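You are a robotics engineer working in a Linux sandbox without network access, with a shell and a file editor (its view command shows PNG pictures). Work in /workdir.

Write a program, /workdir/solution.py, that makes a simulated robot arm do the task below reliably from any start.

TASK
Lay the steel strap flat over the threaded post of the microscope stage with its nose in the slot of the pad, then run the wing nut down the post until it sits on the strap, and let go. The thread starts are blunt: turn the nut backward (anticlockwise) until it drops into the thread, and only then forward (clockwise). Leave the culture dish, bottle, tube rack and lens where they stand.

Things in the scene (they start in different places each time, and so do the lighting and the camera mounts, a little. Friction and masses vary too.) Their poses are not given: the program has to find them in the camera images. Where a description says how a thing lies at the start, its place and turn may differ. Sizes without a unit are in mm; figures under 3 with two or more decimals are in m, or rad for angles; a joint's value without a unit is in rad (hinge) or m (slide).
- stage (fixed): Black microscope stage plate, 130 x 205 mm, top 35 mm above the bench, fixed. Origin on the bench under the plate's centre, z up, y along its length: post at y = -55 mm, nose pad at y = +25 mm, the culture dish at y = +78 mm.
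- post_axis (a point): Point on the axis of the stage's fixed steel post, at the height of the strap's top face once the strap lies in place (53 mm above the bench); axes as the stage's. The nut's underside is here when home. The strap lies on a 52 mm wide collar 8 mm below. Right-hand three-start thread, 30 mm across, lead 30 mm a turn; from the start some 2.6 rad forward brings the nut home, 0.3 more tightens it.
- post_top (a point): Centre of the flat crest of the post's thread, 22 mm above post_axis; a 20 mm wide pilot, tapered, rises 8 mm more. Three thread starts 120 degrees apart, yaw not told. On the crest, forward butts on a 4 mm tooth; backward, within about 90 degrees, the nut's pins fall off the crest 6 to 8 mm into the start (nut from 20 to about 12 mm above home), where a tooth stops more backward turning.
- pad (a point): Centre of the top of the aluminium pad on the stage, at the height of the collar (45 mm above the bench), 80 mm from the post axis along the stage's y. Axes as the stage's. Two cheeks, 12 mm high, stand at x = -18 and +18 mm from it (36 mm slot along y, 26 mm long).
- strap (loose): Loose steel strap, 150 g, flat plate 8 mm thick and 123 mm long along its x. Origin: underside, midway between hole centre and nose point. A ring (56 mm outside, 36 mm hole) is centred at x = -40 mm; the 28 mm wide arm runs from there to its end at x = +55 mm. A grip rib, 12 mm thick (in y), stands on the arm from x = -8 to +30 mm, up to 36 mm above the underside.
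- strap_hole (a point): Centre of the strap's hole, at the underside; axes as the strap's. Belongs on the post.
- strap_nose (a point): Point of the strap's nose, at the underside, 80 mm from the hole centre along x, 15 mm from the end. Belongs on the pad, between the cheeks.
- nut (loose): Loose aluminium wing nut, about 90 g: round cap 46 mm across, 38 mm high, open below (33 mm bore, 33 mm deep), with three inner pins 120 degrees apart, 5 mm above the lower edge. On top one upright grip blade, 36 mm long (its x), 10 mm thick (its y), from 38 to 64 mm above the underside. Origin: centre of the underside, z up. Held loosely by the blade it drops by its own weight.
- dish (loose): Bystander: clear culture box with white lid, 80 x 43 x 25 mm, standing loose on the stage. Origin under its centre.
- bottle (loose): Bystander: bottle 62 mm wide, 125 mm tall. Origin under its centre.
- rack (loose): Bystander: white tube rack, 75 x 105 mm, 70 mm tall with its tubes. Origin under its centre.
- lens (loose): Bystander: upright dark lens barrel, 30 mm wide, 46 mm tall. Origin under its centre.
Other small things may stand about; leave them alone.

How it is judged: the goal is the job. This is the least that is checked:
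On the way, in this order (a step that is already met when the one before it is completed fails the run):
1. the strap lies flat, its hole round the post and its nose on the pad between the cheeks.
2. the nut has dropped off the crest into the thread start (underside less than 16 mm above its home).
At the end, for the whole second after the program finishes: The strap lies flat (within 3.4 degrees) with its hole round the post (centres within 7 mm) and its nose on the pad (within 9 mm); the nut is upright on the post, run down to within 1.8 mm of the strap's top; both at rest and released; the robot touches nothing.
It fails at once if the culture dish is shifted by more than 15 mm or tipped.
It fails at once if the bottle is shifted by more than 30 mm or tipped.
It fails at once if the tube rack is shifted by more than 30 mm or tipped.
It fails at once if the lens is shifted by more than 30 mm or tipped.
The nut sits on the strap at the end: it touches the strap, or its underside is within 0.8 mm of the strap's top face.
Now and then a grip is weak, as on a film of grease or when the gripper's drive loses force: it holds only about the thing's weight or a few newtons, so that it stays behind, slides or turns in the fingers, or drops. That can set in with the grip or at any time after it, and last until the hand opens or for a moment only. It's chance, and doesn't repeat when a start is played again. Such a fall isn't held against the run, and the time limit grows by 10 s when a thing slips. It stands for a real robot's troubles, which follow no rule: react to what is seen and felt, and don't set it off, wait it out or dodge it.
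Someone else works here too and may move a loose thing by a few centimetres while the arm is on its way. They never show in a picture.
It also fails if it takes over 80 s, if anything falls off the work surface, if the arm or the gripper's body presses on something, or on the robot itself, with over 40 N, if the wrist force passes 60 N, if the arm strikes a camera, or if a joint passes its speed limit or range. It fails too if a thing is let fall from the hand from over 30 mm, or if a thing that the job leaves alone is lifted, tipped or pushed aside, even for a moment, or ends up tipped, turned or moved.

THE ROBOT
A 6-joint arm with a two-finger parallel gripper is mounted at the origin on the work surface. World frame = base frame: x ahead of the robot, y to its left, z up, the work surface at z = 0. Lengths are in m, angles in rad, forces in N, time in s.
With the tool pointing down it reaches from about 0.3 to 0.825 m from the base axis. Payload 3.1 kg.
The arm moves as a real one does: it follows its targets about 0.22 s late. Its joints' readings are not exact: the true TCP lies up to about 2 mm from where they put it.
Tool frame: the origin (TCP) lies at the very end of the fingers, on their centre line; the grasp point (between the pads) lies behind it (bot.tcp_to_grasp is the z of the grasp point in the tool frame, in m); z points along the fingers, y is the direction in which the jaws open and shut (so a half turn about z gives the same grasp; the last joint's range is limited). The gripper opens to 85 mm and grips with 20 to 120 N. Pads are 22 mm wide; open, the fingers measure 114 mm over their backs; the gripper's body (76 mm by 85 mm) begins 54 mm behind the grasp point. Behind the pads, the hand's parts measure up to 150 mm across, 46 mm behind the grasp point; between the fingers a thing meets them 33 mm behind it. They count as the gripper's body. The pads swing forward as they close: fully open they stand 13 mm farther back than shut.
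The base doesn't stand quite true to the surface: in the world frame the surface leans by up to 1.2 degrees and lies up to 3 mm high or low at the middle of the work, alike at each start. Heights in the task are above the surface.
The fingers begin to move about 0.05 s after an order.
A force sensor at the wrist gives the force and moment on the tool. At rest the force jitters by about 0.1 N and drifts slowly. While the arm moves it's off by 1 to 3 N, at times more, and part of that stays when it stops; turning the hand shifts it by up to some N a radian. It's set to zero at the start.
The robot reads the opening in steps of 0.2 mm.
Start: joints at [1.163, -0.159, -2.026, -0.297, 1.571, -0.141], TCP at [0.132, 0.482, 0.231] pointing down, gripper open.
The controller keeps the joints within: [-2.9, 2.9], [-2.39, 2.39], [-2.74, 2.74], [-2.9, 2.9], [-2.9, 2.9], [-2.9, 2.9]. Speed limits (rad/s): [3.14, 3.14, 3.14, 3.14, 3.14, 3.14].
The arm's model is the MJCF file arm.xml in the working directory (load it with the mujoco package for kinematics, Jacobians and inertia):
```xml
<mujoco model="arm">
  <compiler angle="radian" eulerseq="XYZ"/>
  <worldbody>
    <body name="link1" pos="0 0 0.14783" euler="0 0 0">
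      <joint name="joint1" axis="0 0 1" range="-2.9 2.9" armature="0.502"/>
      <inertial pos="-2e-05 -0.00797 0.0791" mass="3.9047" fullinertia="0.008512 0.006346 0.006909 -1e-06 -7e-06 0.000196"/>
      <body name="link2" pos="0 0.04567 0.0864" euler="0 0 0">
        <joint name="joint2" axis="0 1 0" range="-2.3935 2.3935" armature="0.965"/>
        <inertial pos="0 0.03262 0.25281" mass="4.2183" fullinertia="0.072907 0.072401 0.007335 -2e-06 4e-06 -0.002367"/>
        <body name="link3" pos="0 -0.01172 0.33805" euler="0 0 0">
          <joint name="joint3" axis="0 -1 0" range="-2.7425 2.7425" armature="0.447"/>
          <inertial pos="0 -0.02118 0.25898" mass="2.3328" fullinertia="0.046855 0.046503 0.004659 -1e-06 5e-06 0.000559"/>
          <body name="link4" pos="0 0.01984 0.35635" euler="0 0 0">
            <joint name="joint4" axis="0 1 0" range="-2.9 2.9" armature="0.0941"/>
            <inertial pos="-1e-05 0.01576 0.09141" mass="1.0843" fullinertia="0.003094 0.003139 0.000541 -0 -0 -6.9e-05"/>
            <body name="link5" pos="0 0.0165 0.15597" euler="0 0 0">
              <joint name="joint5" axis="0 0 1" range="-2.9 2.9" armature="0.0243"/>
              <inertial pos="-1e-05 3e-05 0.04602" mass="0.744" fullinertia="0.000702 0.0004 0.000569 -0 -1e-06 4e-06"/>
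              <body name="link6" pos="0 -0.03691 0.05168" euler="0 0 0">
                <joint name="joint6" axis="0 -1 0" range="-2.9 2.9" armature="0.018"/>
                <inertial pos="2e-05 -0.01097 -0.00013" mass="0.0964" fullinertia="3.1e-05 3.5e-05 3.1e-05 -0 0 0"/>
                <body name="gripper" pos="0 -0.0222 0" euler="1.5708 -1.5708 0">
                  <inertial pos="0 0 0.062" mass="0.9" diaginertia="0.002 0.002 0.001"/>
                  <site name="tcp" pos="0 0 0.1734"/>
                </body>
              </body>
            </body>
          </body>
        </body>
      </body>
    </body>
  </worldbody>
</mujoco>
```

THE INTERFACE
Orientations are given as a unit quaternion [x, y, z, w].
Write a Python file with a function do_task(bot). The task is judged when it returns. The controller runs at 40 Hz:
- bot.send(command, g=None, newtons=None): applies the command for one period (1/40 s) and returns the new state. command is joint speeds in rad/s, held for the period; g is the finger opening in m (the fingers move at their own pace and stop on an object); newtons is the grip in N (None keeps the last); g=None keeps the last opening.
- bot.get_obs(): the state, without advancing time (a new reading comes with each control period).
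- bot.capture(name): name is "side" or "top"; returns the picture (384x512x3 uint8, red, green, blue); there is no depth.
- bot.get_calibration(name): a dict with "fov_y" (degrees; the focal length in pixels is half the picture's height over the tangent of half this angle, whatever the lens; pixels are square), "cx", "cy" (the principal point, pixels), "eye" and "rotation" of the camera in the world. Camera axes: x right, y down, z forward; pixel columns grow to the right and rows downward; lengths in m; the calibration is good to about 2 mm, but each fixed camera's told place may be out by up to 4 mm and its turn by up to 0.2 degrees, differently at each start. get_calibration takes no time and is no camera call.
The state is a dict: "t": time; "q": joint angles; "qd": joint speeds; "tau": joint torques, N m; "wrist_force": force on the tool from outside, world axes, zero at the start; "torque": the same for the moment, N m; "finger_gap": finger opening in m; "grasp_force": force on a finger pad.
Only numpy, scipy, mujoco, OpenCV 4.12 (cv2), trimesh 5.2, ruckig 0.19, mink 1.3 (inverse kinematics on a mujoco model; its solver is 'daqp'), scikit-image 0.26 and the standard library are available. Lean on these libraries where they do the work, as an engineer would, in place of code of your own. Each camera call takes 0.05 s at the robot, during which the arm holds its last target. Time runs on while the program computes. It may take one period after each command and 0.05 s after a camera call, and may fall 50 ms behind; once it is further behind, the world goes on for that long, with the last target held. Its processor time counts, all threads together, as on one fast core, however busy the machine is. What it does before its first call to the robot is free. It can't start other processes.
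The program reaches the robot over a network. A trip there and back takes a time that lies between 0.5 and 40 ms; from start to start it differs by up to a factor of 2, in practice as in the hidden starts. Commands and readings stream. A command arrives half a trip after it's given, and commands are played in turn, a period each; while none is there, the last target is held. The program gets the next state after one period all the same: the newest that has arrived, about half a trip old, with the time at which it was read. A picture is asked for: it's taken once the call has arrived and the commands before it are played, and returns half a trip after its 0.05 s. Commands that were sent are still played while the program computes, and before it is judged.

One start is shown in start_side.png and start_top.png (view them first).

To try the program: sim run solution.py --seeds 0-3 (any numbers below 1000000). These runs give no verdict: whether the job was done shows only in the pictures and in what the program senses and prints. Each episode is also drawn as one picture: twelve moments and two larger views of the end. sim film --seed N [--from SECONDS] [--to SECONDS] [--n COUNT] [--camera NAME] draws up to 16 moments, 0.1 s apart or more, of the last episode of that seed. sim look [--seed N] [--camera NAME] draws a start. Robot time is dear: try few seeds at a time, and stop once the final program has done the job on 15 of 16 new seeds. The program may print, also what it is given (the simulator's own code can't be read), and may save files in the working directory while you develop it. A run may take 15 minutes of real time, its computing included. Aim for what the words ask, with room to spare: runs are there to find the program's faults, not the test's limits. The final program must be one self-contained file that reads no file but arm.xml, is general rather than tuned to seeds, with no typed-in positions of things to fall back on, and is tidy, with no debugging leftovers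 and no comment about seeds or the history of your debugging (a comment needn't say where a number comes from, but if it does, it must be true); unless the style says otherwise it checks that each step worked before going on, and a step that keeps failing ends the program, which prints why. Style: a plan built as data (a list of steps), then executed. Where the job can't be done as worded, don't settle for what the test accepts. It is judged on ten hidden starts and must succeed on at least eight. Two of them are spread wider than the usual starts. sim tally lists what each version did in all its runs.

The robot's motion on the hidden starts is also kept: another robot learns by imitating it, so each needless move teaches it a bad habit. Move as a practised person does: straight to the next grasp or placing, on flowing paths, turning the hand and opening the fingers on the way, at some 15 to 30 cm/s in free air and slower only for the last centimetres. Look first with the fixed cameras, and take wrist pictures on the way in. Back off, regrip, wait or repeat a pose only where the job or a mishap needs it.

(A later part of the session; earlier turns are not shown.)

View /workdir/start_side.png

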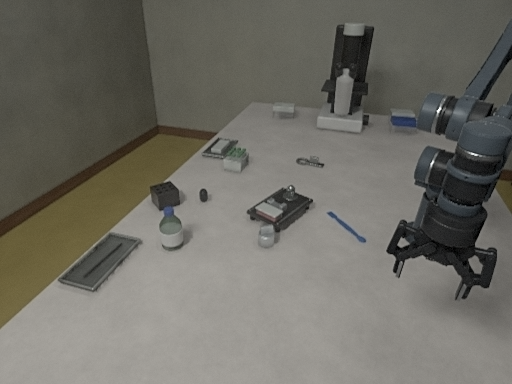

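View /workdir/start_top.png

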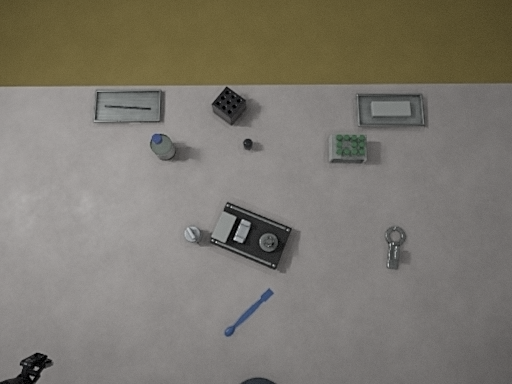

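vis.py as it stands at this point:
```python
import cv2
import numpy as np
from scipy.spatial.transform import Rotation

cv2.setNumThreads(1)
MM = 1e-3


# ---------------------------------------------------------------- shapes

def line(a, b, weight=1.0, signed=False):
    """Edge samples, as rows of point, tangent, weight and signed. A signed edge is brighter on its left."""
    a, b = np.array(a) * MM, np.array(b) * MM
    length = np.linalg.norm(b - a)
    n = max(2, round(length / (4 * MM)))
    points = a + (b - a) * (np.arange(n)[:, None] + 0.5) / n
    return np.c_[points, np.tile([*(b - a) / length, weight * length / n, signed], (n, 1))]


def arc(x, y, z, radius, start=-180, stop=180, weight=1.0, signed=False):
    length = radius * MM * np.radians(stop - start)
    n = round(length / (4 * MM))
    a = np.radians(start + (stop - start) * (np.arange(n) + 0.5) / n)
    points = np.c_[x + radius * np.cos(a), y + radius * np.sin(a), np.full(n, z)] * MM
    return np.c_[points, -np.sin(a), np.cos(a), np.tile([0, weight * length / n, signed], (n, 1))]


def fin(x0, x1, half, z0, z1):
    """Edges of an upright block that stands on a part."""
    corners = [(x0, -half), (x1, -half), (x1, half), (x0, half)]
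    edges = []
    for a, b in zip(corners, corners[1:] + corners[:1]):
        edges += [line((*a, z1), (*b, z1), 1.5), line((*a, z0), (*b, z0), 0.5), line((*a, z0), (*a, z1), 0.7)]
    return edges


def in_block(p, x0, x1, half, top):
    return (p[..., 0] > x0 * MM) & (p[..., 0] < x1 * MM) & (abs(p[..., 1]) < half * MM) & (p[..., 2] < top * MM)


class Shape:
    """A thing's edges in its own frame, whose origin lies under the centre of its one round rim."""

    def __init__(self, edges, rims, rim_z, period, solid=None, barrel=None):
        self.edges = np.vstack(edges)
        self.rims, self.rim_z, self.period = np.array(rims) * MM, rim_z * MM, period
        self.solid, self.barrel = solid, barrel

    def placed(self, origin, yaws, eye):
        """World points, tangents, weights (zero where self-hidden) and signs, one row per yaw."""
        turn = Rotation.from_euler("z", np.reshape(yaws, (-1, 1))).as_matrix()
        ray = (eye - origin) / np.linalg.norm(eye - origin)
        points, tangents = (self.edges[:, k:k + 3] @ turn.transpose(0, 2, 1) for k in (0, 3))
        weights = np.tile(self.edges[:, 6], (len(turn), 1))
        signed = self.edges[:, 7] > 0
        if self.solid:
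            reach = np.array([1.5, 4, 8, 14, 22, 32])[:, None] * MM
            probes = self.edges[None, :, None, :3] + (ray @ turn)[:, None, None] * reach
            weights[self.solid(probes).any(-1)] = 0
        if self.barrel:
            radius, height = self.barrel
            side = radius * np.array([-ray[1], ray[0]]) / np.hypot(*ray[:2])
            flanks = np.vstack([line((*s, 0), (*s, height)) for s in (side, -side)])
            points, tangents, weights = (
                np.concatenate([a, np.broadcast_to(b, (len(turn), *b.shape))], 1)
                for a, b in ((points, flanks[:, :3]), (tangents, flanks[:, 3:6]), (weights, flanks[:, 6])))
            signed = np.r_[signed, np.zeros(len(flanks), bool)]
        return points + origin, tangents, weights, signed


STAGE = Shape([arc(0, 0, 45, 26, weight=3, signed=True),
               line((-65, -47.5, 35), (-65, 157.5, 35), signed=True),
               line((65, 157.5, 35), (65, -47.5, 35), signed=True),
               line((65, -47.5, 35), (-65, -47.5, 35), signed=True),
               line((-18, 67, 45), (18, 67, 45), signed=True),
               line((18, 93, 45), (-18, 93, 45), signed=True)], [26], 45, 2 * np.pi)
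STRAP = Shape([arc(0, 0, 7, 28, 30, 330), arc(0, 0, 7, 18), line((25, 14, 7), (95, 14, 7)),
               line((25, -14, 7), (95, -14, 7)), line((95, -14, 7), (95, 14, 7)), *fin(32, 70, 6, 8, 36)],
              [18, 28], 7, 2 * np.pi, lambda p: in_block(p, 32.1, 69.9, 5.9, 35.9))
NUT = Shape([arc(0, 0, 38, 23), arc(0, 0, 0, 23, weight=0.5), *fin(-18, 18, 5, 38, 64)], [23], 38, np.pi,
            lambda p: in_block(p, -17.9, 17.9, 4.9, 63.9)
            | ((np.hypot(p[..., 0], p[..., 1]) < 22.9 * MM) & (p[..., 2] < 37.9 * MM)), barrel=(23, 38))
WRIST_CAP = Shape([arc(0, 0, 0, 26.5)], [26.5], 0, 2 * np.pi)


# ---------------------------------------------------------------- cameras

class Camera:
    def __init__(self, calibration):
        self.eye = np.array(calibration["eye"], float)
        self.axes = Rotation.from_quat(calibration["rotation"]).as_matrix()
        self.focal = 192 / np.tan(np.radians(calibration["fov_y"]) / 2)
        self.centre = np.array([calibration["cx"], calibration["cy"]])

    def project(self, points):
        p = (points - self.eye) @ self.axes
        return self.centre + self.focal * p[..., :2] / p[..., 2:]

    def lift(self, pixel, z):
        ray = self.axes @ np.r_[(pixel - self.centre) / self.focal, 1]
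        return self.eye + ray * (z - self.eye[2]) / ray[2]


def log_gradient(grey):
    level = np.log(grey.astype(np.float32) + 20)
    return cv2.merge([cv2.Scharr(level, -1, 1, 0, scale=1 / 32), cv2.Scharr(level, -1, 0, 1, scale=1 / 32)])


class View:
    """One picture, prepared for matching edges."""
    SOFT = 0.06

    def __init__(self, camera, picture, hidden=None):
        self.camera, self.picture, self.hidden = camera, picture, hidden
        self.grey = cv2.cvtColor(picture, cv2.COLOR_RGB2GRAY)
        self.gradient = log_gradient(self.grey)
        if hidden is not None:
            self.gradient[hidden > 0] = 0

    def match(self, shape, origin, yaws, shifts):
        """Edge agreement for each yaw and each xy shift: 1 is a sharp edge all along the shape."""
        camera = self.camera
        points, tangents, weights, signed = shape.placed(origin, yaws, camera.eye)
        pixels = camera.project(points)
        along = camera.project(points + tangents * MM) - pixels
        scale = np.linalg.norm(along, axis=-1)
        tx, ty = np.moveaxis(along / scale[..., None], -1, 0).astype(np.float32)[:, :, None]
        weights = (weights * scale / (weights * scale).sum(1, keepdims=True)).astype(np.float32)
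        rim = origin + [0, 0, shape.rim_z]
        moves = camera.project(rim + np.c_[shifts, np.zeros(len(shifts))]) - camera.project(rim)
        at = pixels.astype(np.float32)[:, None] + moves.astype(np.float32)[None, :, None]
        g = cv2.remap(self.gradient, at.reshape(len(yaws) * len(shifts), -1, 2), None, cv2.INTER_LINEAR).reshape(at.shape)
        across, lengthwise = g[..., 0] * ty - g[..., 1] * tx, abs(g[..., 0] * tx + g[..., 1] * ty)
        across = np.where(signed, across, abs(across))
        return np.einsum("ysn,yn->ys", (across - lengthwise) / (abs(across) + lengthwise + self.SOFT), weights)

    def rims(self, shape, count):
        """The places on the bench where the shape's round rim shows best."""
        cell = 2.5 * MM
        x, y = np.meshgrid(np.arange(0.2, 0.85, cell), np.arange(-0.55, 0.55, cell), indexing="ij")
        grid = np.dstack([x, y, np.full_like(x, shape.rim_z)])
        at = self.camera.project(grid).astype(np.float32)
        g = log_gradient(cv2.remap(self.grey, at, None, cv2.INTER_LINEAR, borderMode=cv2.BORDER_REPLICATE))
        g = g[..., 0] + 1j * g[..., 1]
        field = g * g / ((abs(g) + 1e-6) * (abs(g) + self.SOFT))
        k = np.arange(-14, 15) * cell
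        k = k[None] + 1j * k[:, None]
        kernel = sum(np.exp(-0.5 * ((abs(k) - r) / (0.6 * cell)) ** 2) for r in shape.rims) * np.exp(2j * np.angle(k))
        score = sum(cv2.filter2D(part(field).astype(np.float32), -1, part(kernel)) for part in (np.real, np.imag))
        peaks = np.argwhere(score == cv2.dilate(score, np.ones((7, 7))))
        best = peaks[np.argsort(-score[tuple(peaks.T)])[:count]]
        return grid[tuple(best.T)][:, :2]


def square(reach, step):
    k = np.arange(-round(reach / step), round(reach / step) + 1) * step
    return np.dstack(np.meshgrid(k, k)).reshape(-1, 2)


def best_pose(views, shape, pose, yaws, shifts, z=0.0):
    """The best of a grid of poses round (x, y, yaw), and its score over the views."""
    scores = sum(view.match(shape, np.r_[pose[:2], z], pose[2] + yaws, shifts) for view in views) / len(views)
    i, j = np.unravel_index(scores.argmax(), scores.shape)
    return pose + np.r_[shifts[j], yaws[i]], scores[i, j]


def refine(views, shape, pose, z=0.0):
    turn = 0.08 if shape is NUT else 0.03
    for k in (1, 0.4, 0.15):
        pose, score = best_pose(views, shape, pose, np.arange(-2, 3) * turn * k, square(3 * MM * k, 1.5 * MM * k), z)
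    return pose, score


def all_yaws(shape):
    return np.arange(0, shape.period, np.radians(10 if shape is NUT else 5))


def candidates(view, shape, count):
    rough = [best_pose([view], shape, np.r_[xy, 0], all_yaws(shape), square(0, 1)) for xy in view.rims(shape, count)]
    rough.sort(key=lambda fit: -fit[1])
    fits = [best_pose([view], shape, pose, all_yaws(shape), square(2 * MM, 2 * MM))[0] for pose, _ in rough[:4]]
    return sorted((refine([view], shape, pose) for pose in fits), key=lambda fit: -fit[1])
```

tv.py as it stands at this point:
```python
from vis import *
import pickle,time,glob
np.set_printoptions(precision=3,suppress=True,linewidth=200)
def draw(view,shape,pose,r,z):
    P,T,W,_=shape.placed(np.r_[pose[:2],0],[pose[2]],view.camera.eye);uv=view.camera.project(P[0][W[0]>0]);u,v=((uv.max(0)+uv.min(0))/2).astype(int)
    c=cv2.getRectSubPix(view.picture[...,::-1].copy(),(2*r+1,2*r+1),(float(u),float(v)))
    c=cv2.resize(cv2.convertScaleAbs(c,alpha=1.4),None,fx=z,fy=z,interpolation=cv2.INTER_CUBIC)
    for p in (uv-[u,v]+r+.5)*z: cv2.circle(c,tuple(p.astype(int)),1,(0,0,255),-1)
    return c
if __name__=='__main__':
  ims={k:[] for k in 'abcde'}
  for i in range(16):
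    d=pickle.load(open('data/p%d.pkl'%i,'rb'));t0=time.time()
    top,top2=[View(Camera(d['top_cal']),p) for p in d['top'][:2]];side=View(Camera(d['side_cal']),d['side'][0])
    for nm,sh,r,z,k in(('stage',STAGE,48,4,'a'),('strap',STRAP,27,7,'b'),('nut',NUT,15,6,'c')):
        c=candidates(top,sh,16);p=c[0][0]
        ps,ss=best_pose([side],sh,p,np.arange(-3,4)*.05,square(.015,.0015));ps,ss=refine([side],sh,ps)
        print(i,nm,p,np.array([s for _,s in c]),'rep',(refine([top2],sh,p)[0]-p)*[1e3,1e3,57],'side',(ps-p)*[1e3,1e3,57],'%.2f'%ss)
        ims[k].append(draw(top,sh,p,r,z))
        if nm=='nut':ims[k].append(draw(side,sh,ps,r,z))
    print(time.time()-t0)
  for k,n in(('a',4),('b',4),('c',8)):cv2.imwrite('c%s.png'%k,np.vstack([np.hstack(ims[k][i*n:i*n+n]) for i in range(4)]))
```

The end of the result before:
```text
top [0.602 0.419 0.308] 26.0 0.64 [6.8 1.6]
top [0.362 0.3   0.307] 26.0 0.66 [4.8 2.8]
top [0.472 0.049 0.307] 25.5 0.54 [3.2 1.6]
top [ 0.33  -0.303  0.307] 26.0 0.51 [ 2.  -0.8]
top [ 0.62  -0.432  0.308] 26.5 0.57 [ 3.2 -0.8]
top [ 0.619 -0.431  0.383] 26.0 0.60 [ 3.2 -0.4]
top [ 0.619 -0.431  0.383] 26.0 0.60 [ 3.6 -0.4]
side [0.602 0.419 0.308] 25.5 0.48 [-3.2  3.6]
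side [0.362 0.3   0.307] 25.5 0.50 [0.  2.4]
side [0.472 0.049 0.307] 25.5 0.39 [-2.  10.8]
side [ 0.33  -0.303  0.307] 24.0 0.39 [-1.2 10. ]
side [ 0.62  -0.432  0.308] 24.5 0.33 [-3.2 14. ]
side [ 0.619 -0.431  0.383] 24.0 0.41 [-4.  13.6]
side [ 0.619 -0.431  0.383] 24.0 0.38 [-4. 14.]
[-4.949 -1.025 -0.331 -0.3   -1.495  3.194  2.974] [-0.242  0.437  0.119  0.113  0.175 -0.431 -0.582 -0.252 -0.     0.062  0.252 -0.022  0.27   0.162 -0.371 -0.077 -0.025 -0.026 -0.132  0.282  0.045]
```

```bash
cd /workdir; python - <<'E'
s=open('vis.py').read()
a=s.index('def line(');b=s.index('# ---------------------------------------------------------------- cameras')
s=s[:a]+'''def line(a, b, weight=1.0, sign=0, wall=0):
    """Edge samples, as rows of point, tangent, weight, sign and wall.

    Sign +1 is brighter on the left, -1 on the right, 0 either way. An outline with a wall below it,
    on its right, is seen at the wall's foot when the wall faces the camera.
    """
    a, b = np.array(a) * MM, np.array(b) * MM
    length = np.linalg.norm(b - a)
    n = max(2, round(length / (4 * MM)))
    points = a + (b - a) * (np.arange(n)[:, None] + 0.5) / n
    return np.c_[points, np.tile([*(b - a) / length, weight * length / n, sign, wall * MM], (n, 1))]


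def arc(radius, z, start=0, stop=360, weight=1.0, sign=0, wall=0):
    length = radius * MM * np.radians(abs(stop - start))
    n = round(length / (4 * MM))
    a = np.radians(start + (stop - start) * (np.arange(n) + 0.5) / n)
    points = np.c_[radius * np.cos(a), radius * np.sin(a), np.full(n, z)] * MM
    tangents = np.sign(stop - start) * np.c_[-np.sin(a), np.cos(a), np.zeros(n)]
    return np.c_[points, tangents, np.tile([weight * length / n, sign, wall * MM], (n, 1))]


def path(corners, z, **style):
    return [line((*a, z), (*b, z), **style) for a, b in zip(corners, corners[1:])]


def fin(x0, x1, half, z0, z1, weight, sign):
    """Edges of an upright block that stands on a part."""
    corners = [(x0, -half), (x1, -half), (x1, half), (x0, half), (x0, -half)]
    return [*path(corners, z1, weight=weight, sign=sign), *path(corners, z0, weight=weight / 3),
            *(line((*c, z0), (*c, z1), weight / 2) for c in corners[:4])]


def in_block(p, x0, x1, half, top):
    return (p[..., 0] > x0 * MM) & (p[..., 0] < x1 * MM) & (abs(p[..., 1]) < half * MM) & (p[..., 2] < top * MM)


class Shape:
    """A thing's edges in its own frame, whose origin lies under the centre of its round rim."""

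    def __init__(self, edges, rims, rim_z, period, solid=None, barrel=None):
        self.edges = np.vstack(edges)
        self.rims, self.rim_z, self.period = np.array(rims) * MM, rim_z * MM, period
        self.solid, self.barrel = solid, barrel

    def placed(self, origin, yaws, eye):
        """World points, tangents and weights (zero where self-hidden), one row per yaw, and the signs."""
        turn = Rotation.from_euler("z", np.reshape(yaws, (-1, 1))).as_matrix()
        ray = (eye - origin) / np.linalg.norm(eye - origin)
        own_ray = (ray @ turn)[:, None]
        edges = np.tile(self.edges, (len(turn), 1, 1))
        facing = edges[..., 4] * own_ray[..., 0] > edges[..., 3] * own_ray[..., 1]
        edges[..., 2] -= facing * edges[..., 8]
        if self.solid:
            reach = np.array([1.5, 4, 8, 14, 22, 32])[:, None] * MM
            edges[self.solid(edges[..., None, :3] + own_ray[:, None] * reach).any(-1), 6] = 0
        edges[..., :3], edges[..., 3:6] = (edges[..., k:k + 3] @ turn.transpose(0, 2, 1) for k in (0, 3))
        if self.barrel:
            radius, height = self.barrel
            side = radius * np.array([-ray[1], ray[0]]) / np.hypot(*ray[:2])
            flanks = np.vstack([line((*side, 0), (*side, height), sign=-1), line((*-side, height), (*-side, 0), sign=-1)])
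            edges = np.concatenate([edges, np.tile(flanks, (len(turn), 1, 1))], 1)
        return edges[..., :3] + origin, edges[..., 3:6], edges[..., 6], edges[0, :, 7]

import os
G=float(os.environ.get('G',1));GN=float(os.environ.get('GN',1));FS=int(os.environ.get('FS',0));FW=float(os.environ.get('FW',1.5))
STAGE = Shape([arc(26, 45, weight=3, sign=1),
               *path([(-65, 157.5), (-65, -47.5), (65, -47.5), (65, 157.5)], 35, sign=-1, wall=8),
               line((-18, 67, 45), (18, 67, 45), sign=1), line((18, 93, 45), (-18, 93, 45), sign=1)],
              [26], 45, 2 * np.pi)
STRAP = Shape([arc(28+G, 8, 30, 330, sign=-1, wall=8), arc(18-G, 8, 360, 0, sign=-1, wall=8),
               *path([(25, -14-G), (95+G, -14-G), (95+G, 14+G), (25, 14+G)], 8, sign=-1, wall=8),
               *fin(32, 70, 6, 8, 36, 0.5, 0)],
              [18, 28], 4, 2 * np.pi, lambda p: in_block(p, 32.1, 69.9, 5.9, 35.9) | in_block(p, -28, 95, 28, 7.9)&(np.hypot(p[..., 0], p[..., 1]) < 28 * MM)&(np.hypot(p[..., 0], p[..., 1]) > 18 * MM))
NUT = Shape([arc(23, 38,weight=.7), arc(23+GN, 38, sign=-1, wall=38), *fin(-18, 18, 5, 38, 64, FW, FS)], [23], 38, np.pi,
            lambda p: in_block(p, -17.9, 17.9, 4.9, 63.9)
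            | ((np.hypot(p[..., 0], p[..., 1]) < 22.9 * MM) & (p[..., 2] < 37.9 * MM)), barrel=(23+GN, 38))
WRIST_CAP = Shape([arc(26, 0)], [26], 0, 2 * np.pi)


'''+s[b:]
s=s.replace("np.where(signed, across, abs(across))","np.where(signed == 0, abs(across), across * signed.astype(np.float32))")
s=s.replace("def candidates(view, shape, count):","def candidates(view, shape, count, free=lambda xy: True):").replace("for xy in view.rims(shape, count)]","for xy in view.rims(shape, count) if free(xy)]")
open('vis.py','w').write(s)
s=open('tv.py').read()
s=s.replace("c=candidates(top,sh,16);p=c[0][0]","""c=candidates(top,sh,30,free);p=c[0][0]
        if nm=='stage':
            st=p;free=lambda xy:(abs(Rotation.from_euler('z',-st[2]).apply(np.r_[xy-st[:2],0])[:2]-[0,.055])>[.075,.11]).any()""").replace("    for nm,","    free=lambda xy:True\n    for nm,").replace("    print(time.time()-t0)\n","")
open('tv.py','w').write(s)
E
OMP_NUM_THREADS=1 python tv.py | sort -k2,2 -s
```

View /workdir/cc.png

View /workdir/cb.png

```text
0 nut [0.73  0.058 2.102] [0.2   0.189 0.157 0.15 ] rep [-0.6   0.   -1.14] side [-13.5    14.775  -4.56 ] 0.15
1 nut [ 0.53  -0.383  1.166] [0.365 0.241 0.194 0.192] rep [0. 0. 0.] side [1.125 2.85  6.726] 0.39
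2 nut [ 0.457  0.287 -0.028] [0.204 0.199 0.176 0.172] rep [-1.125 -1.5   -0.912] side [17.625 14.025 14.136] 0.04
3 nut [ 0.549 -0.198  0.219] [0.339 0.234 0.21  0.183] rep [ 0.225  0.225 -0.684] side [-1.125  1.275 -7.524] 0.34
4 nut [ 0.468 -0.277  5.641] [0.284 0.214 0.207 0.191] rep [0.45  0.    1.824] side [  6.375  12.375 -10.602] 0.27
5 nut [0.438 0.272 3.467] [0.308 0.233 0.221 0.216] rep [ 0.     0.15  -0.684] side [-0.825 19.65   9.804] 0.41
6 nut [0.354 0.273 1.515] [0.289 0.203 0.183 0.124] rep [0.    0.225 0.   ] side [1.35  4.275 6.384] 0.39
7 nut [ 0.752 -0.045  2.899] [0.209 0.197 0.18  0.167] rep [ 0.375 -1.35   4.56 ] side [ 2.1    1.875 -1.026] 0.09
8 nut [0.36  0.393 2.253] [0.237 0.23  0.203 0.182] rep [0. 0. 0.] side [-9.375 18.    -6.384] 0.16
9 nut [0.431 0.222 0.337] [0.262 0.204 0.193 0.159] rep [-0.225 -0.45   1.368] side [-7.5   16.05  -1.368] 0.11
10 nut [ 0.379 -0.343  2.793] [0.277 0.223 0.187 0.158] rep [-0.6    0.225  0.684] side [ 0.6    4.35  18.354] 0.24
11 nut [ 0.476 -0.415  4.129] [0.332 0.222 0.208 0.173] rep [ 0.975  0.    -2.28 ] side [12.825 -0.375  0.342] 0.26
12 nut [ 0.491 -0.254  3.577] [0.223 0.216 0.213 0.175] rep [ 0.15   0.6   -1.596] side [10.275  5.625  5.016] 0.06
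13 nut [ 0.46   0.178 -0.124] [0.275 0.205 0.18  0.171] rep [0.45  0.    1.368] side [ 6.9    1.875 16.758] 0.07
14 nut [ 0.397 -0.205  3.311] [0.265 0.24  0.224 0.2  ] rep [ 3.225 -3.6   11.628] side [ 6.3   -6.6   15.846] 0.43
15 nut [ 0.743 -0.009  3.222] [0.222 0.219 0.217 0.157] rep [ 0.45   0.    -4.104] side [-3.225 16.5   -1.254] 0.14
0 stage [ 0.634 -0.138  5.698] [0.719 0.219 0.19  0.161] rep [ 0.    -0.225  0.257] side [-7.575 15.9   -1.454] 0.18
1 stage [0.666 0.016 0.537] [0.725 0.195 0.165 0.159] rep [-0.225  0.225  0.   ] side [-2.175  3.3   -0.684] 0.41
2 stage [ 0.604 -0.072  5.799] [0.728 0.204 0.161 0.068] rep [ 0.375 -0.225  0.   ] side [ 0.225 13.875 -1.91 ] 0.27
3 stage [ 0.585 -0.011  0.099] [0.705 0.199 0.167 0.119] rep [-0.45  -0.225 -0.513] side [-1.125  6.375  0.257] 0.48
4 stage [ 0.478 -0.114  5.773] [0.74  0.284 0.243 0.23 ] rep [ 0.    -0.225  0.257] side [ 3.375 15.45   0.257] 0.25
5 stage [ 0.565 -0.014  6.021] [0.697 0.185 0.184 0.123] rep [ 0.225 -0.225  0.257] side [ 0.3   9.6  -0.94] 0.38
6 stage [0.64  0.004 6.134] [0.682 0.222 0.212 0.121] rep [-0.225 -0.225  0.   ] side [ 0.6    8.175 -1.026] 0.32
7 stage [ 0.607 -0.104  5.96 ] [0.687 0.247 0.213 0.205] rep [-0.225  0.    -0.257] side [ 4.65  10.275  0.427] 0.20
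8 stage [0.569 0.064 0.333] [0.775 0.234 0.205 0.19 ] rep [0.    0.    0.257] side [-3.675  1.275  0.257] 0.48
9 stage [0.505 0.028 0.336] [0.728 0.257 0.133 0.092] rep [-0.375 -0.15  -0.684] side [-7.125 16.35  -0.257] 0.46
10 stage [ 0.582 -0.116  5.854] [0.686 0.192 0.188 0.179] rep [-0.225  0.     0.   ] side [-0.675 15.6    0.513] 0.23
11 stage [0.496 0.05  5.718] [0.755 0.312 0.211 0.205] rep [ 0.225 -0.225  0.257] side [ 7.275  2.175 -0.171] 0.31
12 stage [0.446 0.071 5.9  ] [0.732 0.18  0.138 0.116] rep [-0.225  0.     0.   ] side [ 3.    -0.15   1.454] 0.29
13 stage [0.628 0.05  5.999] [0.705 0.286 0.04  0.039] rep [0.    0.225 0.   ] side [-4.2    5.1   -0.427] 0.29
14 stage [ 0.549 -0.027  0.432] [0.705 0.281 0.06  0.053] rep [ 0.    -0.225  0.257] side [ 1.05   3.225 -0.257] 0.45
15 stage [0.444 0.022 5.742] [0.721 0.196 0.167 0.096] rep [0.    0.    0.257] side [-1.725  3.675 -0.257] 0.33
0 strap [ 0.483 -0.256  5.426] [0.173 0.128 0.124 0.083] rep [-0.225 -0.225  0.257] side [-6.6  11.4  -1.71] 0.42
1 strap [ 0.552  0.377 11.519] [0.465 0.183 0.13  0.113] rep [ 0.     0.    -0.257] side [ 1.875 -3.6    0.   ] 0.56
2 strap [ 0.532 -0.233  7.831] [0.475 0.119 0.113 0.094] rep [-0.6   -0.375 -0.599] side [ 0.    14.325 -0.713] 0.37
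3 strap [0.441 0.348 8.385] [0.212 0.113 0.112 0.077] rep [-0.225  0.     0.   ] side [5.175 5.85  2.166] 0.45
4 strap [0.445 0.335 2.276] [0.447 0.082 0.078 0.072] rep [ 0.375 -0.375  0.257] side [ 1.275  5.1   -0.257] 0.48
5 strap [ 0.568 -0.327  2.767] [0.473 0.156 0.136 0.094] rep [ 0.375  0.    -0.257] side [ 1.8    6.75  -0.883] 0.48
6 strap [ 0.424 -0.204  4.508] [0.19  0.183 0.1   0.057] rep [0.225 0.    0.   ] side [-1.05   4.725 -0.684] 0.49
7 strap [0.424 0.227 2.955] [0.385 0.375 0.115 0.081] rep [0.675 0.    0.   ] side [6.9   3.675 1.909] 0.48
8 strap [0.384 0.349 2.144] [0.355 0.056 0.041 0.031] rep [0.225 0.    0.   ] side [1.725 4.125 2.85 ] 0.25
9 strap [ 0.49  -0.274  2.607] [0.276 0.134 0.101 0.081] rep [0.    0.225 0.   ] side [-2.55  19.65  -0.969] 0.45
10 strap [0.397 0.285 0.611] [0.297 0.163 0.13  0.066] rep [0. 0. 0.] side [-0.675  5.4    1.966] 0.45
11 strap [ 0.365  0.212 12.392] [0.35  0.349 0.123 0.059] rep [-0.6   -0.375  0.257] side [ 8.625 -1.125  0.257] 0.40
12 strap [0.529 0.308 1.798] [0.126 0.111 0.109 0.078] rep [0. 0. 0.] side [-1.875 12.9   -7.439] 0.04
13 strap [ 0.553 -0.377  1.947] [0.341 0.124 0.082 0.08 ] rep [0.    0.225 0.   ] side [-5.7    5.475 -0.684] 0.42
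14 strap [0.568 0.278 4.712] [0.431 0.416 0.09  0.078] rep [0. 0. 0.] side [-4.875  1.5    3.277] 0.22
15 strap [0.851 0.336 1.408] [0.131 0.109 0.092 0.078] rep [0.375 0.    0.684] side [ -2.625 -11.25    4.418] 0.17
```

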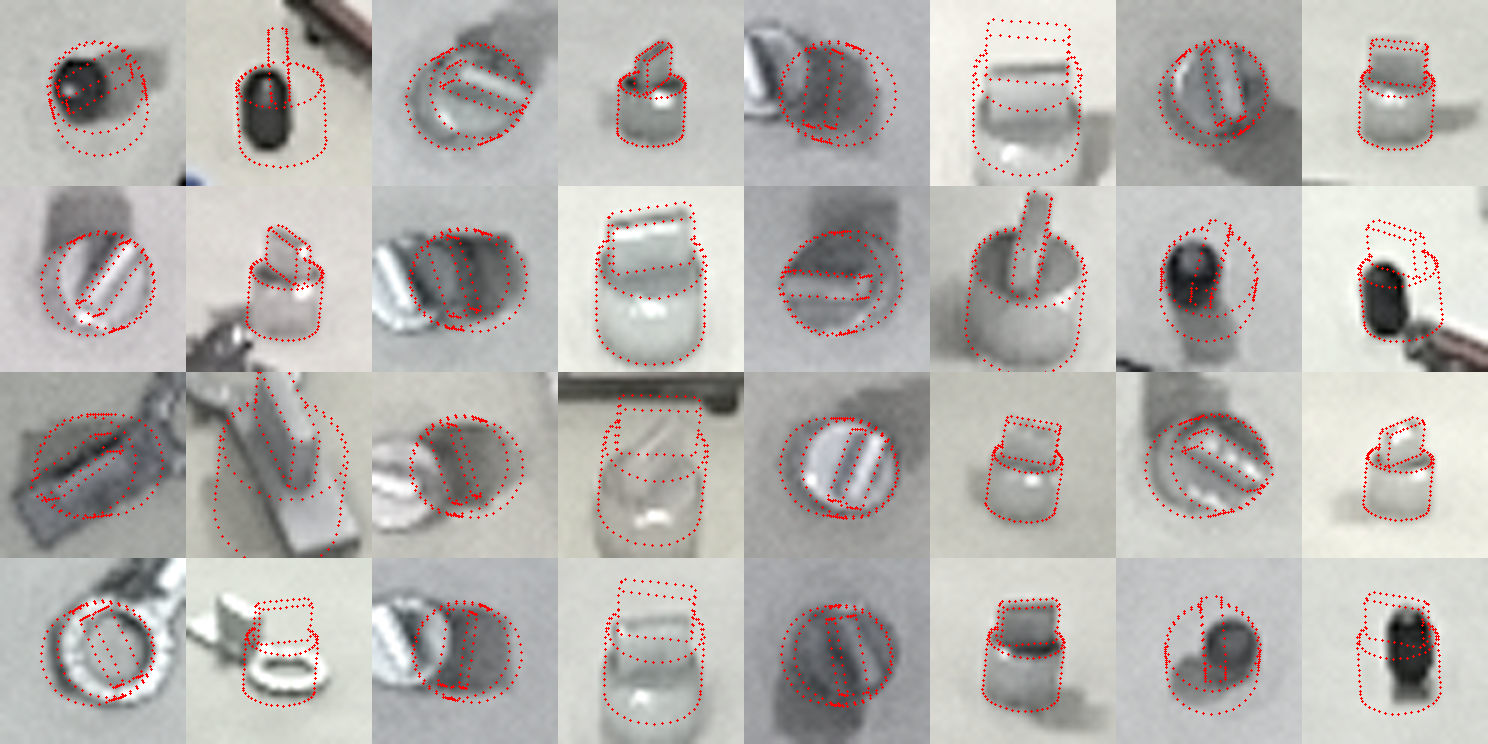

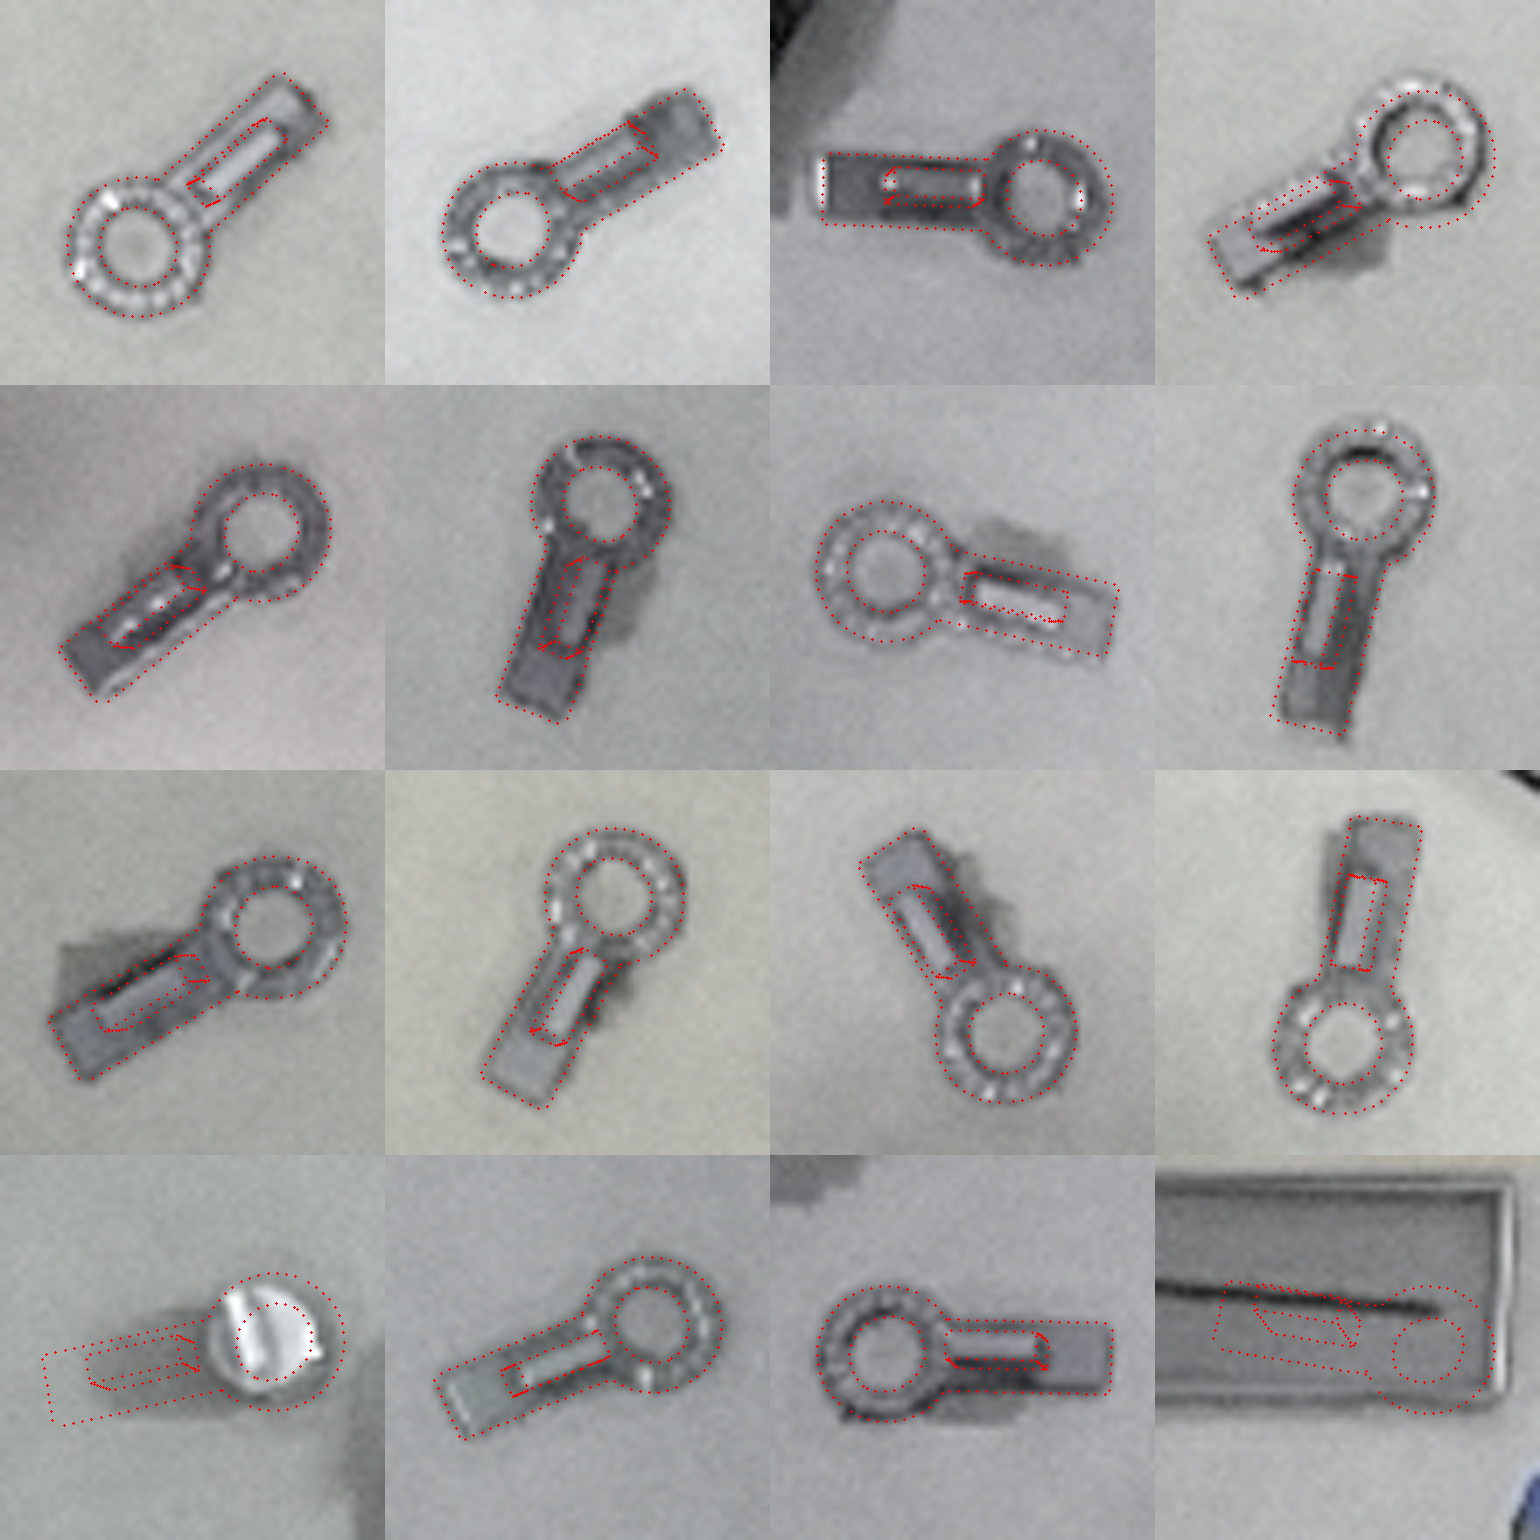

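```bash
cd /workdir; python - <<'E'
s=open('vis.py').read()
a=s.index("import os");b=s.index('WRIST_CAP')
s=s[:a]+'''import os
E=lambda k,v:float(os.environ.get(k,v))
G=E('G',0);GN=E('GN',0);FS=E('FS',.3);FW=E('FW',1.5);SS=E('SS',-.15);VK=E('VK',.6);NS=E('NS',-.1);NW=E('NW',.5);RW=E('RW',.7)
STAGE = Shape([arc(26, 45, weight=3, sign=1),
               *path([(-65, 157.5), (-65, -47.5), (65, -47.5), (65, 157.5)], 35, sign=-1, wall=8),
               line((-18, 67, 45), (18, 67, 45), sign=1), line((18, 93, 45), (-18, 93, 45), sign=1)],
              [26], 45, 2 * np.pi)
STRAP = Shape([arc(28+G, 8, 30, 330, sign=SS, wall=8), arc(18-G, 8, 360, 0, sign=SS, wall=8),
               *path([(25, -14-G), (95+G, -14-G), (95+G, 14+G), (25, 14+G)], 8, sign=SS, wall=8),
               *fin(32, 70, 6, 8, 36, RW, FS)],
              [18, 28], 4, 2 * np.pi, lambda p: in_block(p, 32.1, 69.9, 5.9, 35.9))
NUT = Shape([arc(23, 38), arc(23+GN, 38, weight=NW,sign=NS, wall=38), *fin(-18, 18, 5, 38, 64, FW, FS)], [23], 38, np.pi,
            lambda p: in_block(p, -17.9, 17.9, 4.9, 63.9)
            | ((np.hypot(p[..., 0], p[..., 1]) < 22.9 * MM) & (p[..., 2] < 37.9 * MM)), barrel=(23+GN, 38))
'''+s[b:]
s=s.replace("sign=-1), line((*-side, height), (*-side, 0), sign=-1)","sign=NS), line((*-side, height), (*-side, 0), sign=NS)")
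s=s.replace('''        self.gradient = log_gradient(self.grey)
''','''        self.gradient = log_gradient(self.grey)
        level = np.log(self.grey.astype(np.float32) + 20)
        xx, xy, yy = (cv2.Sobel(level, -1, 2 - k, k, scale=0.25 * VK) for k in range(3))
        self.curve = cv2.merge([xx, xy, yy, xx])
''')
a=s.index("        across = np.where(signed");b=s.index("    def rims")
s=s[:a]+'''        sign = signed.astype(np.float32)
        across = abs(across) * (1 - abs(sign)) + across * sign
        h = cv2.remap(self.curve, at.reshape(len(yaws) * len(shifts), -1, 2), None, cv2.INTER_LINEAR).reshape(*at.shape[:-1], 4)
        valley = np.maximum(h[..., 0] * (ty * ty) - h[..., 1] * (2 * tx * ty) + h[..., 2] * (tx * tx), 0) * (abs(sign) < 1)
        across = np.where(across > -1e9, across, 0)
        across = np.where(abs(sign) < 1, np.hypot(across, valley), across)
        return np.einsum("ysn,yn->ys", (across - lengthwise) / (abs(across) + lengthwise + self.SOFT), weights)

'''+s[b:]
open('vis.py','w').write(s)
s=open('tv.py').read()
s=s.replace("        ps,ss=","""        if nm=='strap':
            f0=free;sp=p;free=lambda xy:f0(xy) and (abs(Rotation.from_euler('z',-sp[2]).apply(np.r_[xy-sp[:2],0])[:2]-[.033,0])>[.07,.03]).any()
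        ps,ss=""",1)
open('tv.py','w').write(s)
E
OMP_NUM_THREADS=1 python tv.py | sort -k2,2 -s | grep -v stage
```

View /workdir/cc.png

View /workdir/cb.png

```text
0 nut [0.562 0.224 2.126] [0.346 0.235 0.231 0.219] rep [ 0.     0.375 -2.052] side [-3.375  3.225 -2.85 ] 0.37
1 nut [ 0.529 -0.382  1.222] [0.412 0.273 0.241 0.224] rep [0. 0. 0.] side [ 3.   -1.05  2.85] 0.37
2 nut [0.467 0.321 0.441] [0.399 0.241 0.236 0.215] rep [-0.225  0.225 -0.684] side [0.    0.825 0.798] 0.35
3 nut [ 0.548 -0.198  0.163] [0.401 0.236 0.229 0.199] rep [ 0.     0.    -0.684] side [ 0.225  1.125 -3.306] 0.34
4 nut [ 0.469 -0.276  2.618] [0.399 0.248 0.204 0.201] rep [-0.225  0.45   0.684] side [  4.725  10.275 -16.986] 0.29
5 nut [0.436 0.296 0.512] [0.425 0.33  0.282 0.226] rep [-0.375 -0.225  0.684] side [-1.5    4.125 -9.234] 0.39
6 nut [0.353 0.274 1.388] [0.314 0.207 0.193 0.19 ] rep [0. 0. 0.] side [ 1.5   3.   13.11] 0.37
7 nut [0.693 0.258 2.825] [0.282 0.21  0.203 0.189] rep [-1.05  -0.825 -1.824] side [-18.225 -10.5     1.14 ] 0.09
8 nut [ 0.598 -0.384  2.787] [0.376 0.251 0.226 0.21 ] rep [0. 0. 0.] side [ 1.5 -7.5  0. ] 0.27
9 nut [0.423 0.256 1.25 ] [0.432 0.258 0.232 0.225] rep [0. 0. 0.] side [-4.5   6.9  -1.71] 0.32
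10 nut [ 0.38  -0.343  2.825] [0.515 0.257 0.25  0.239] rep [0.    0.    0.684] side [ 0.225 10.725 11.286] 0.25
11 nut [ 0.476 -0.415  4.129] [0.388 0.233 0.222 0.22 ] rep [-0.825 -0.45   0.   ] side [13.05   0.15   0.798] 0.26
12 nut [0.526 0.305 0.369] [0.483 0.262 0.232 0.222] rep [0. 0. 0.] side [ 0.6    1.35  -3.306] 0.48
13 nut [0.466 0.209 0.456] [0.48  0.294 0.241 0.219] rep [-0.225 -1.05   3.648] side [-3.    -9.225 -5.016] 0.34
14 nut [ 0.397 -0.204 -0.016] [0.246 0.234 0.21  0.207] rep [ 0.45  -4.65  14.136] side [ 5.625 -6.225 21.318] 0.42
15 nut [ 0.382 -0.255  0.841] [0.379 0.239 0.236 0.222] rep [0. 0. 0.] side [-3.375  5.775  2.052] 0.36
0 strap [ 0.482 -0.256  5.421] [0.458 0.195 0.185 0.172] rep [-0.225  0.     0.257] side [-6.45   9.225  0.427] 0.43
1 strap [0.549 0.378 5.248] [0.479 0.315 0.313 0.291] rep [ 1.275 -0.225 -0.77 ] side [ 3.6   -3.225 -1.026] 0.54
2 strap [ 0.531 -0.233  7.797] [0.513 0.287 0.24  0.217] rep [-0.45   0.45  -0.513] side [-0.825 12.975 -1.71 ] 0.42
3 strap [0.442 0.346 2.013] [0.357 0.294 0.277 0.251] rep [-0.6   -0.375 -0.684] side [3.825 7.5   5.957] 0.48
4 strap [0.445 0.335 8.569] [0.462 0.305 0.236 0.222] rep [ 0.    -1.05  -0.769] side [ 0.375  5.1   -1.71 ] 0.46
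5 strap [ 0.568 -0.328  2.746] [0.484 0.317 0.275 0.259] rep [-1.2    1.2    0.684] side [2.775 5.475 1.567] 0.48
6 strap [ 0.421 -0.203  4.467] [0.393 0.289 0.263 0.242] rep [0. 0. 0.] side [3.    3.225 1.283] 0.46
7 strap [0.43  0.227 2.988] [0.476 0.453 0.285 0.267] rep [ 0.225 -0.225 -0.257] side [ 2.325  3.6   -1.368] 0.46
8 strap [0.382 0.349 2.138] [0.442 0.289 0.261 0.213] rep [ 0.225 -0.375  0.513] side [-1.725 -6.9   -0.257] 0.40
9 strap [ 0.489 -0.274  2.588] [0.438 0.262 0.206 0.175] rep [ 0.     0.    -0.257] side [-3.375 19.425  1.966] 0.45
10 strap [0.396 0.284 0.615] [0.443 0.271 0.239 0.206] rep [-0.225  0.    -0.513] side [-1.125  6.     1.311] 0.46
11 strap [ 0.363  0.21  12.384] [0.45  0.444 0.291 0.285] rep [0. 0. 0.] side [8.625 0.375 1.026] 0.38
12 strap [ 0.496 -0.268  5.68 ] [0.501 0.301 0.293 0.26 ] rep [0. 0. 0.] side [ 5.175 -2.1    0.257] 0.40
13 strap [ 0.554 -0.378  1.945] [0.449 0.27  0.229 0.227] rep [-0.375  0.9   -0.428] side [-3.375  7.2    1.282] 0.43
14 strap [0.569 0.277 4.712] [0.508 0.44  0.33  0.326] rep [-0.225 -0.225  0.513] side [ 4.275 -3.225 -1.454] 0.43
15 strap [0.531 0.322 3.39 ] [0.481 0.338 0.333 0.257] rep [-0.375  0.225  0.   ] side [-2.1    0.225 -0.427] 0.60
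```

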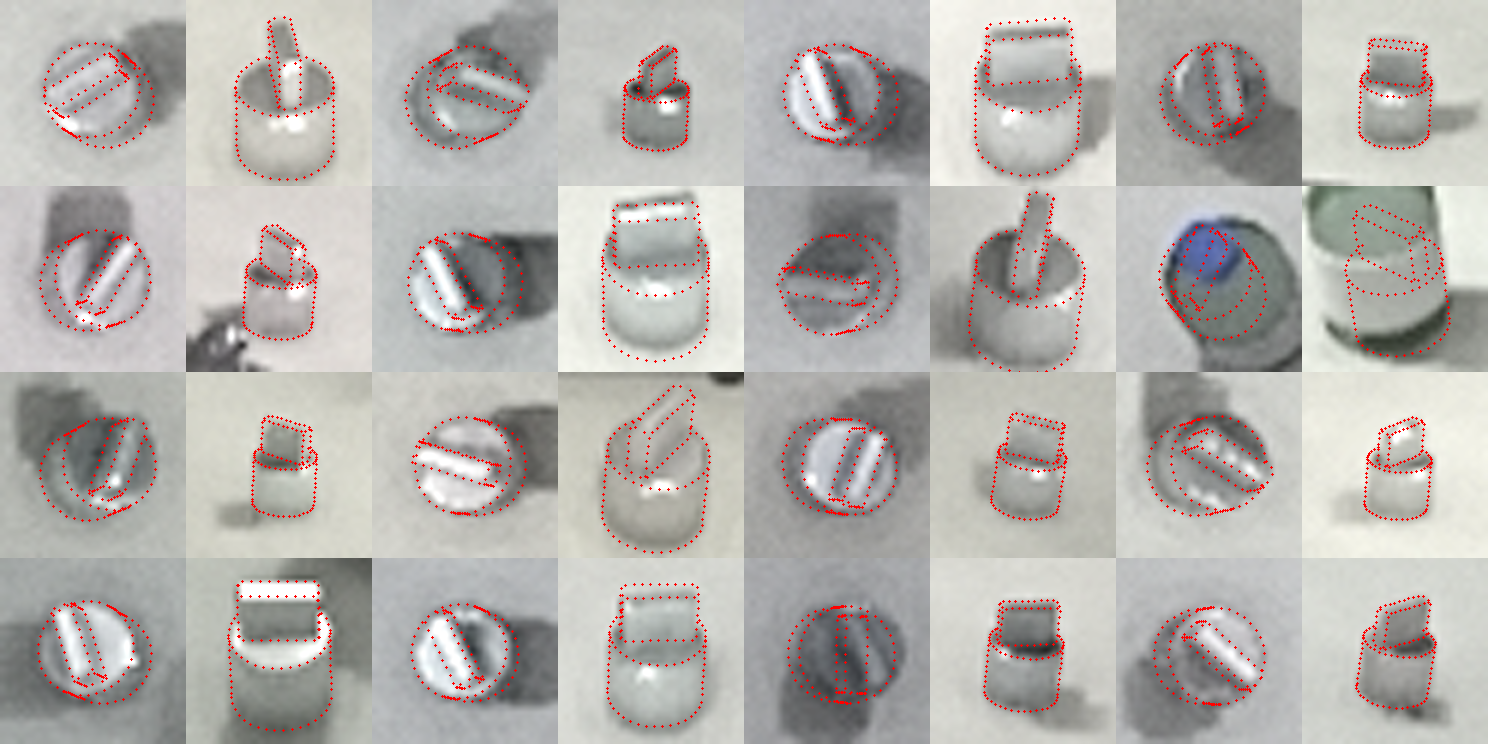

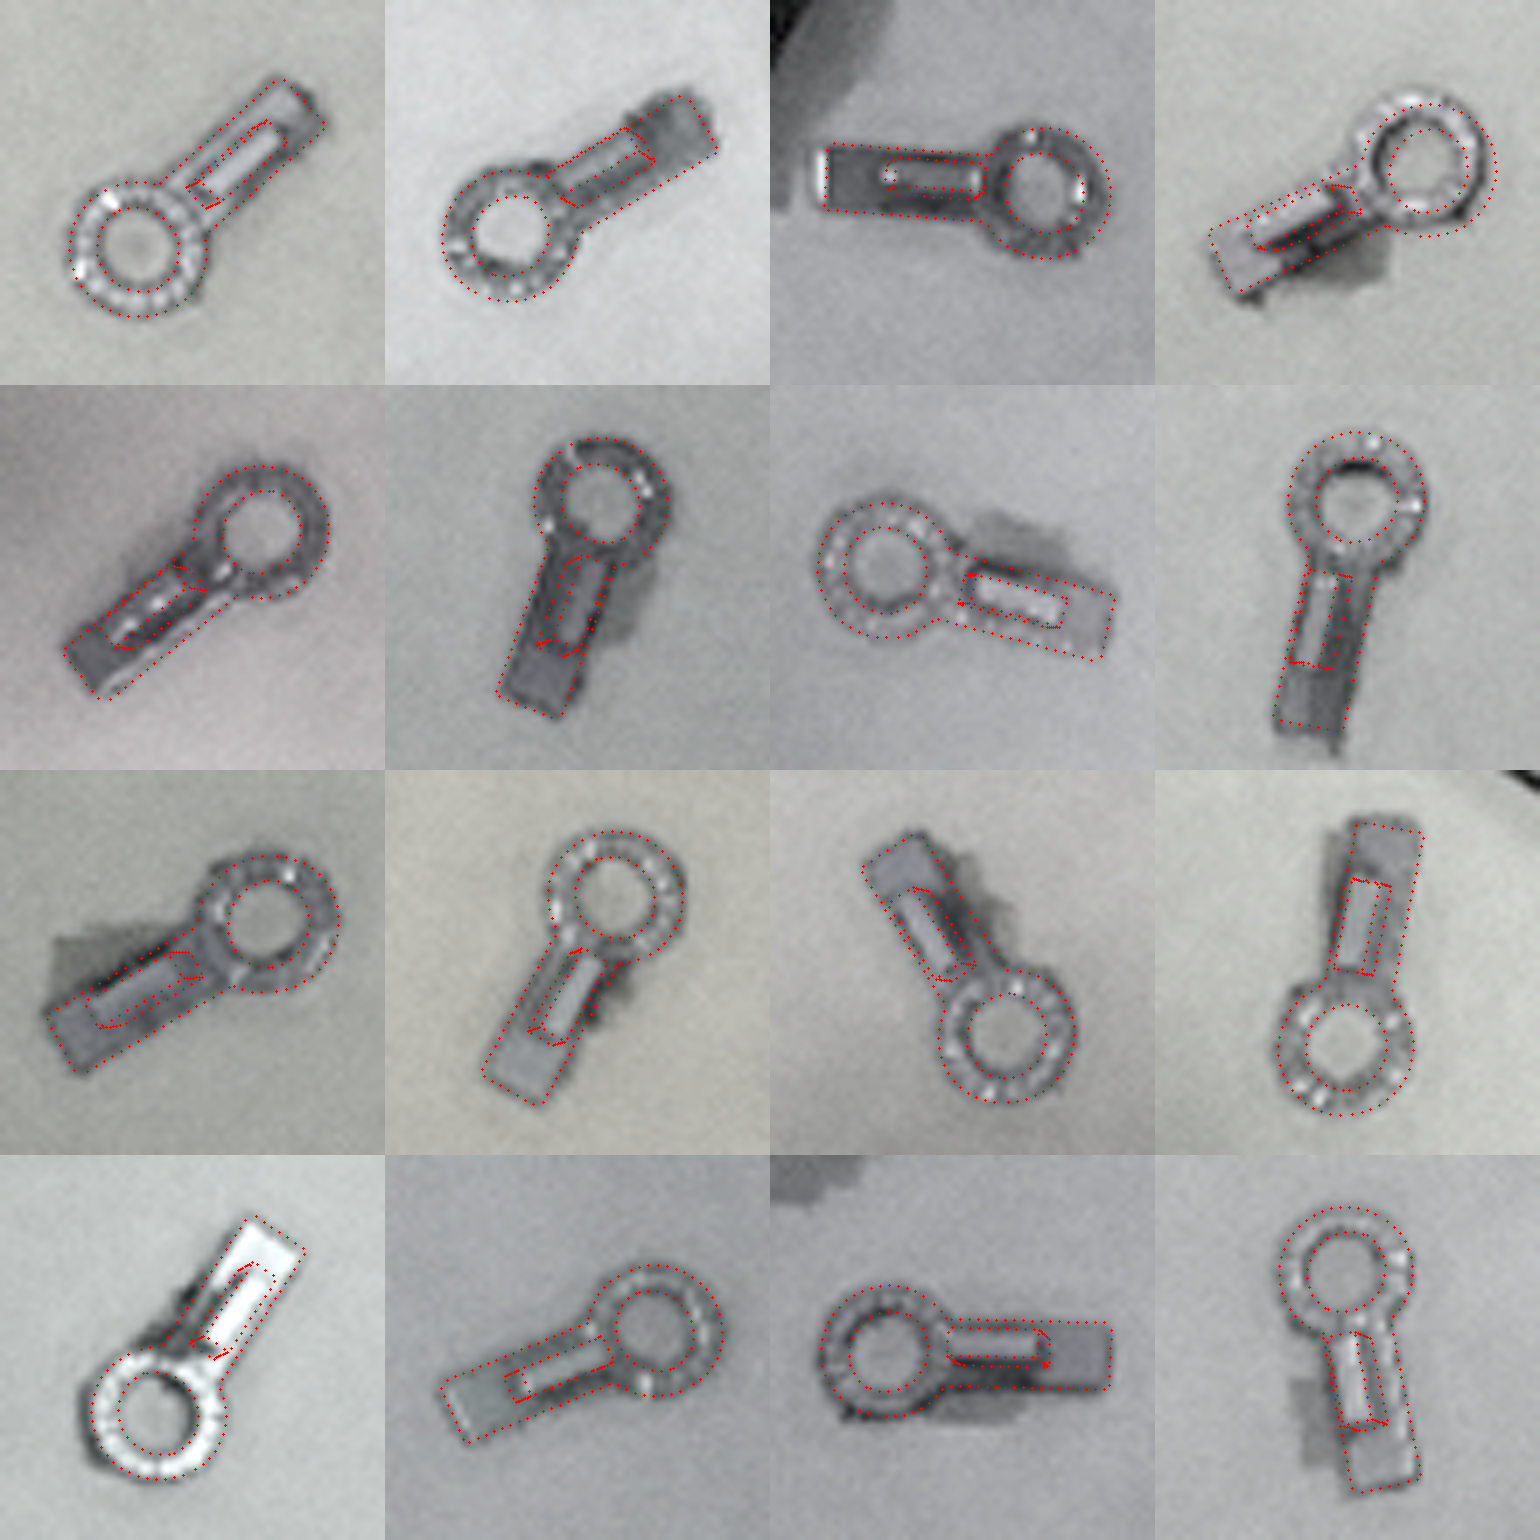

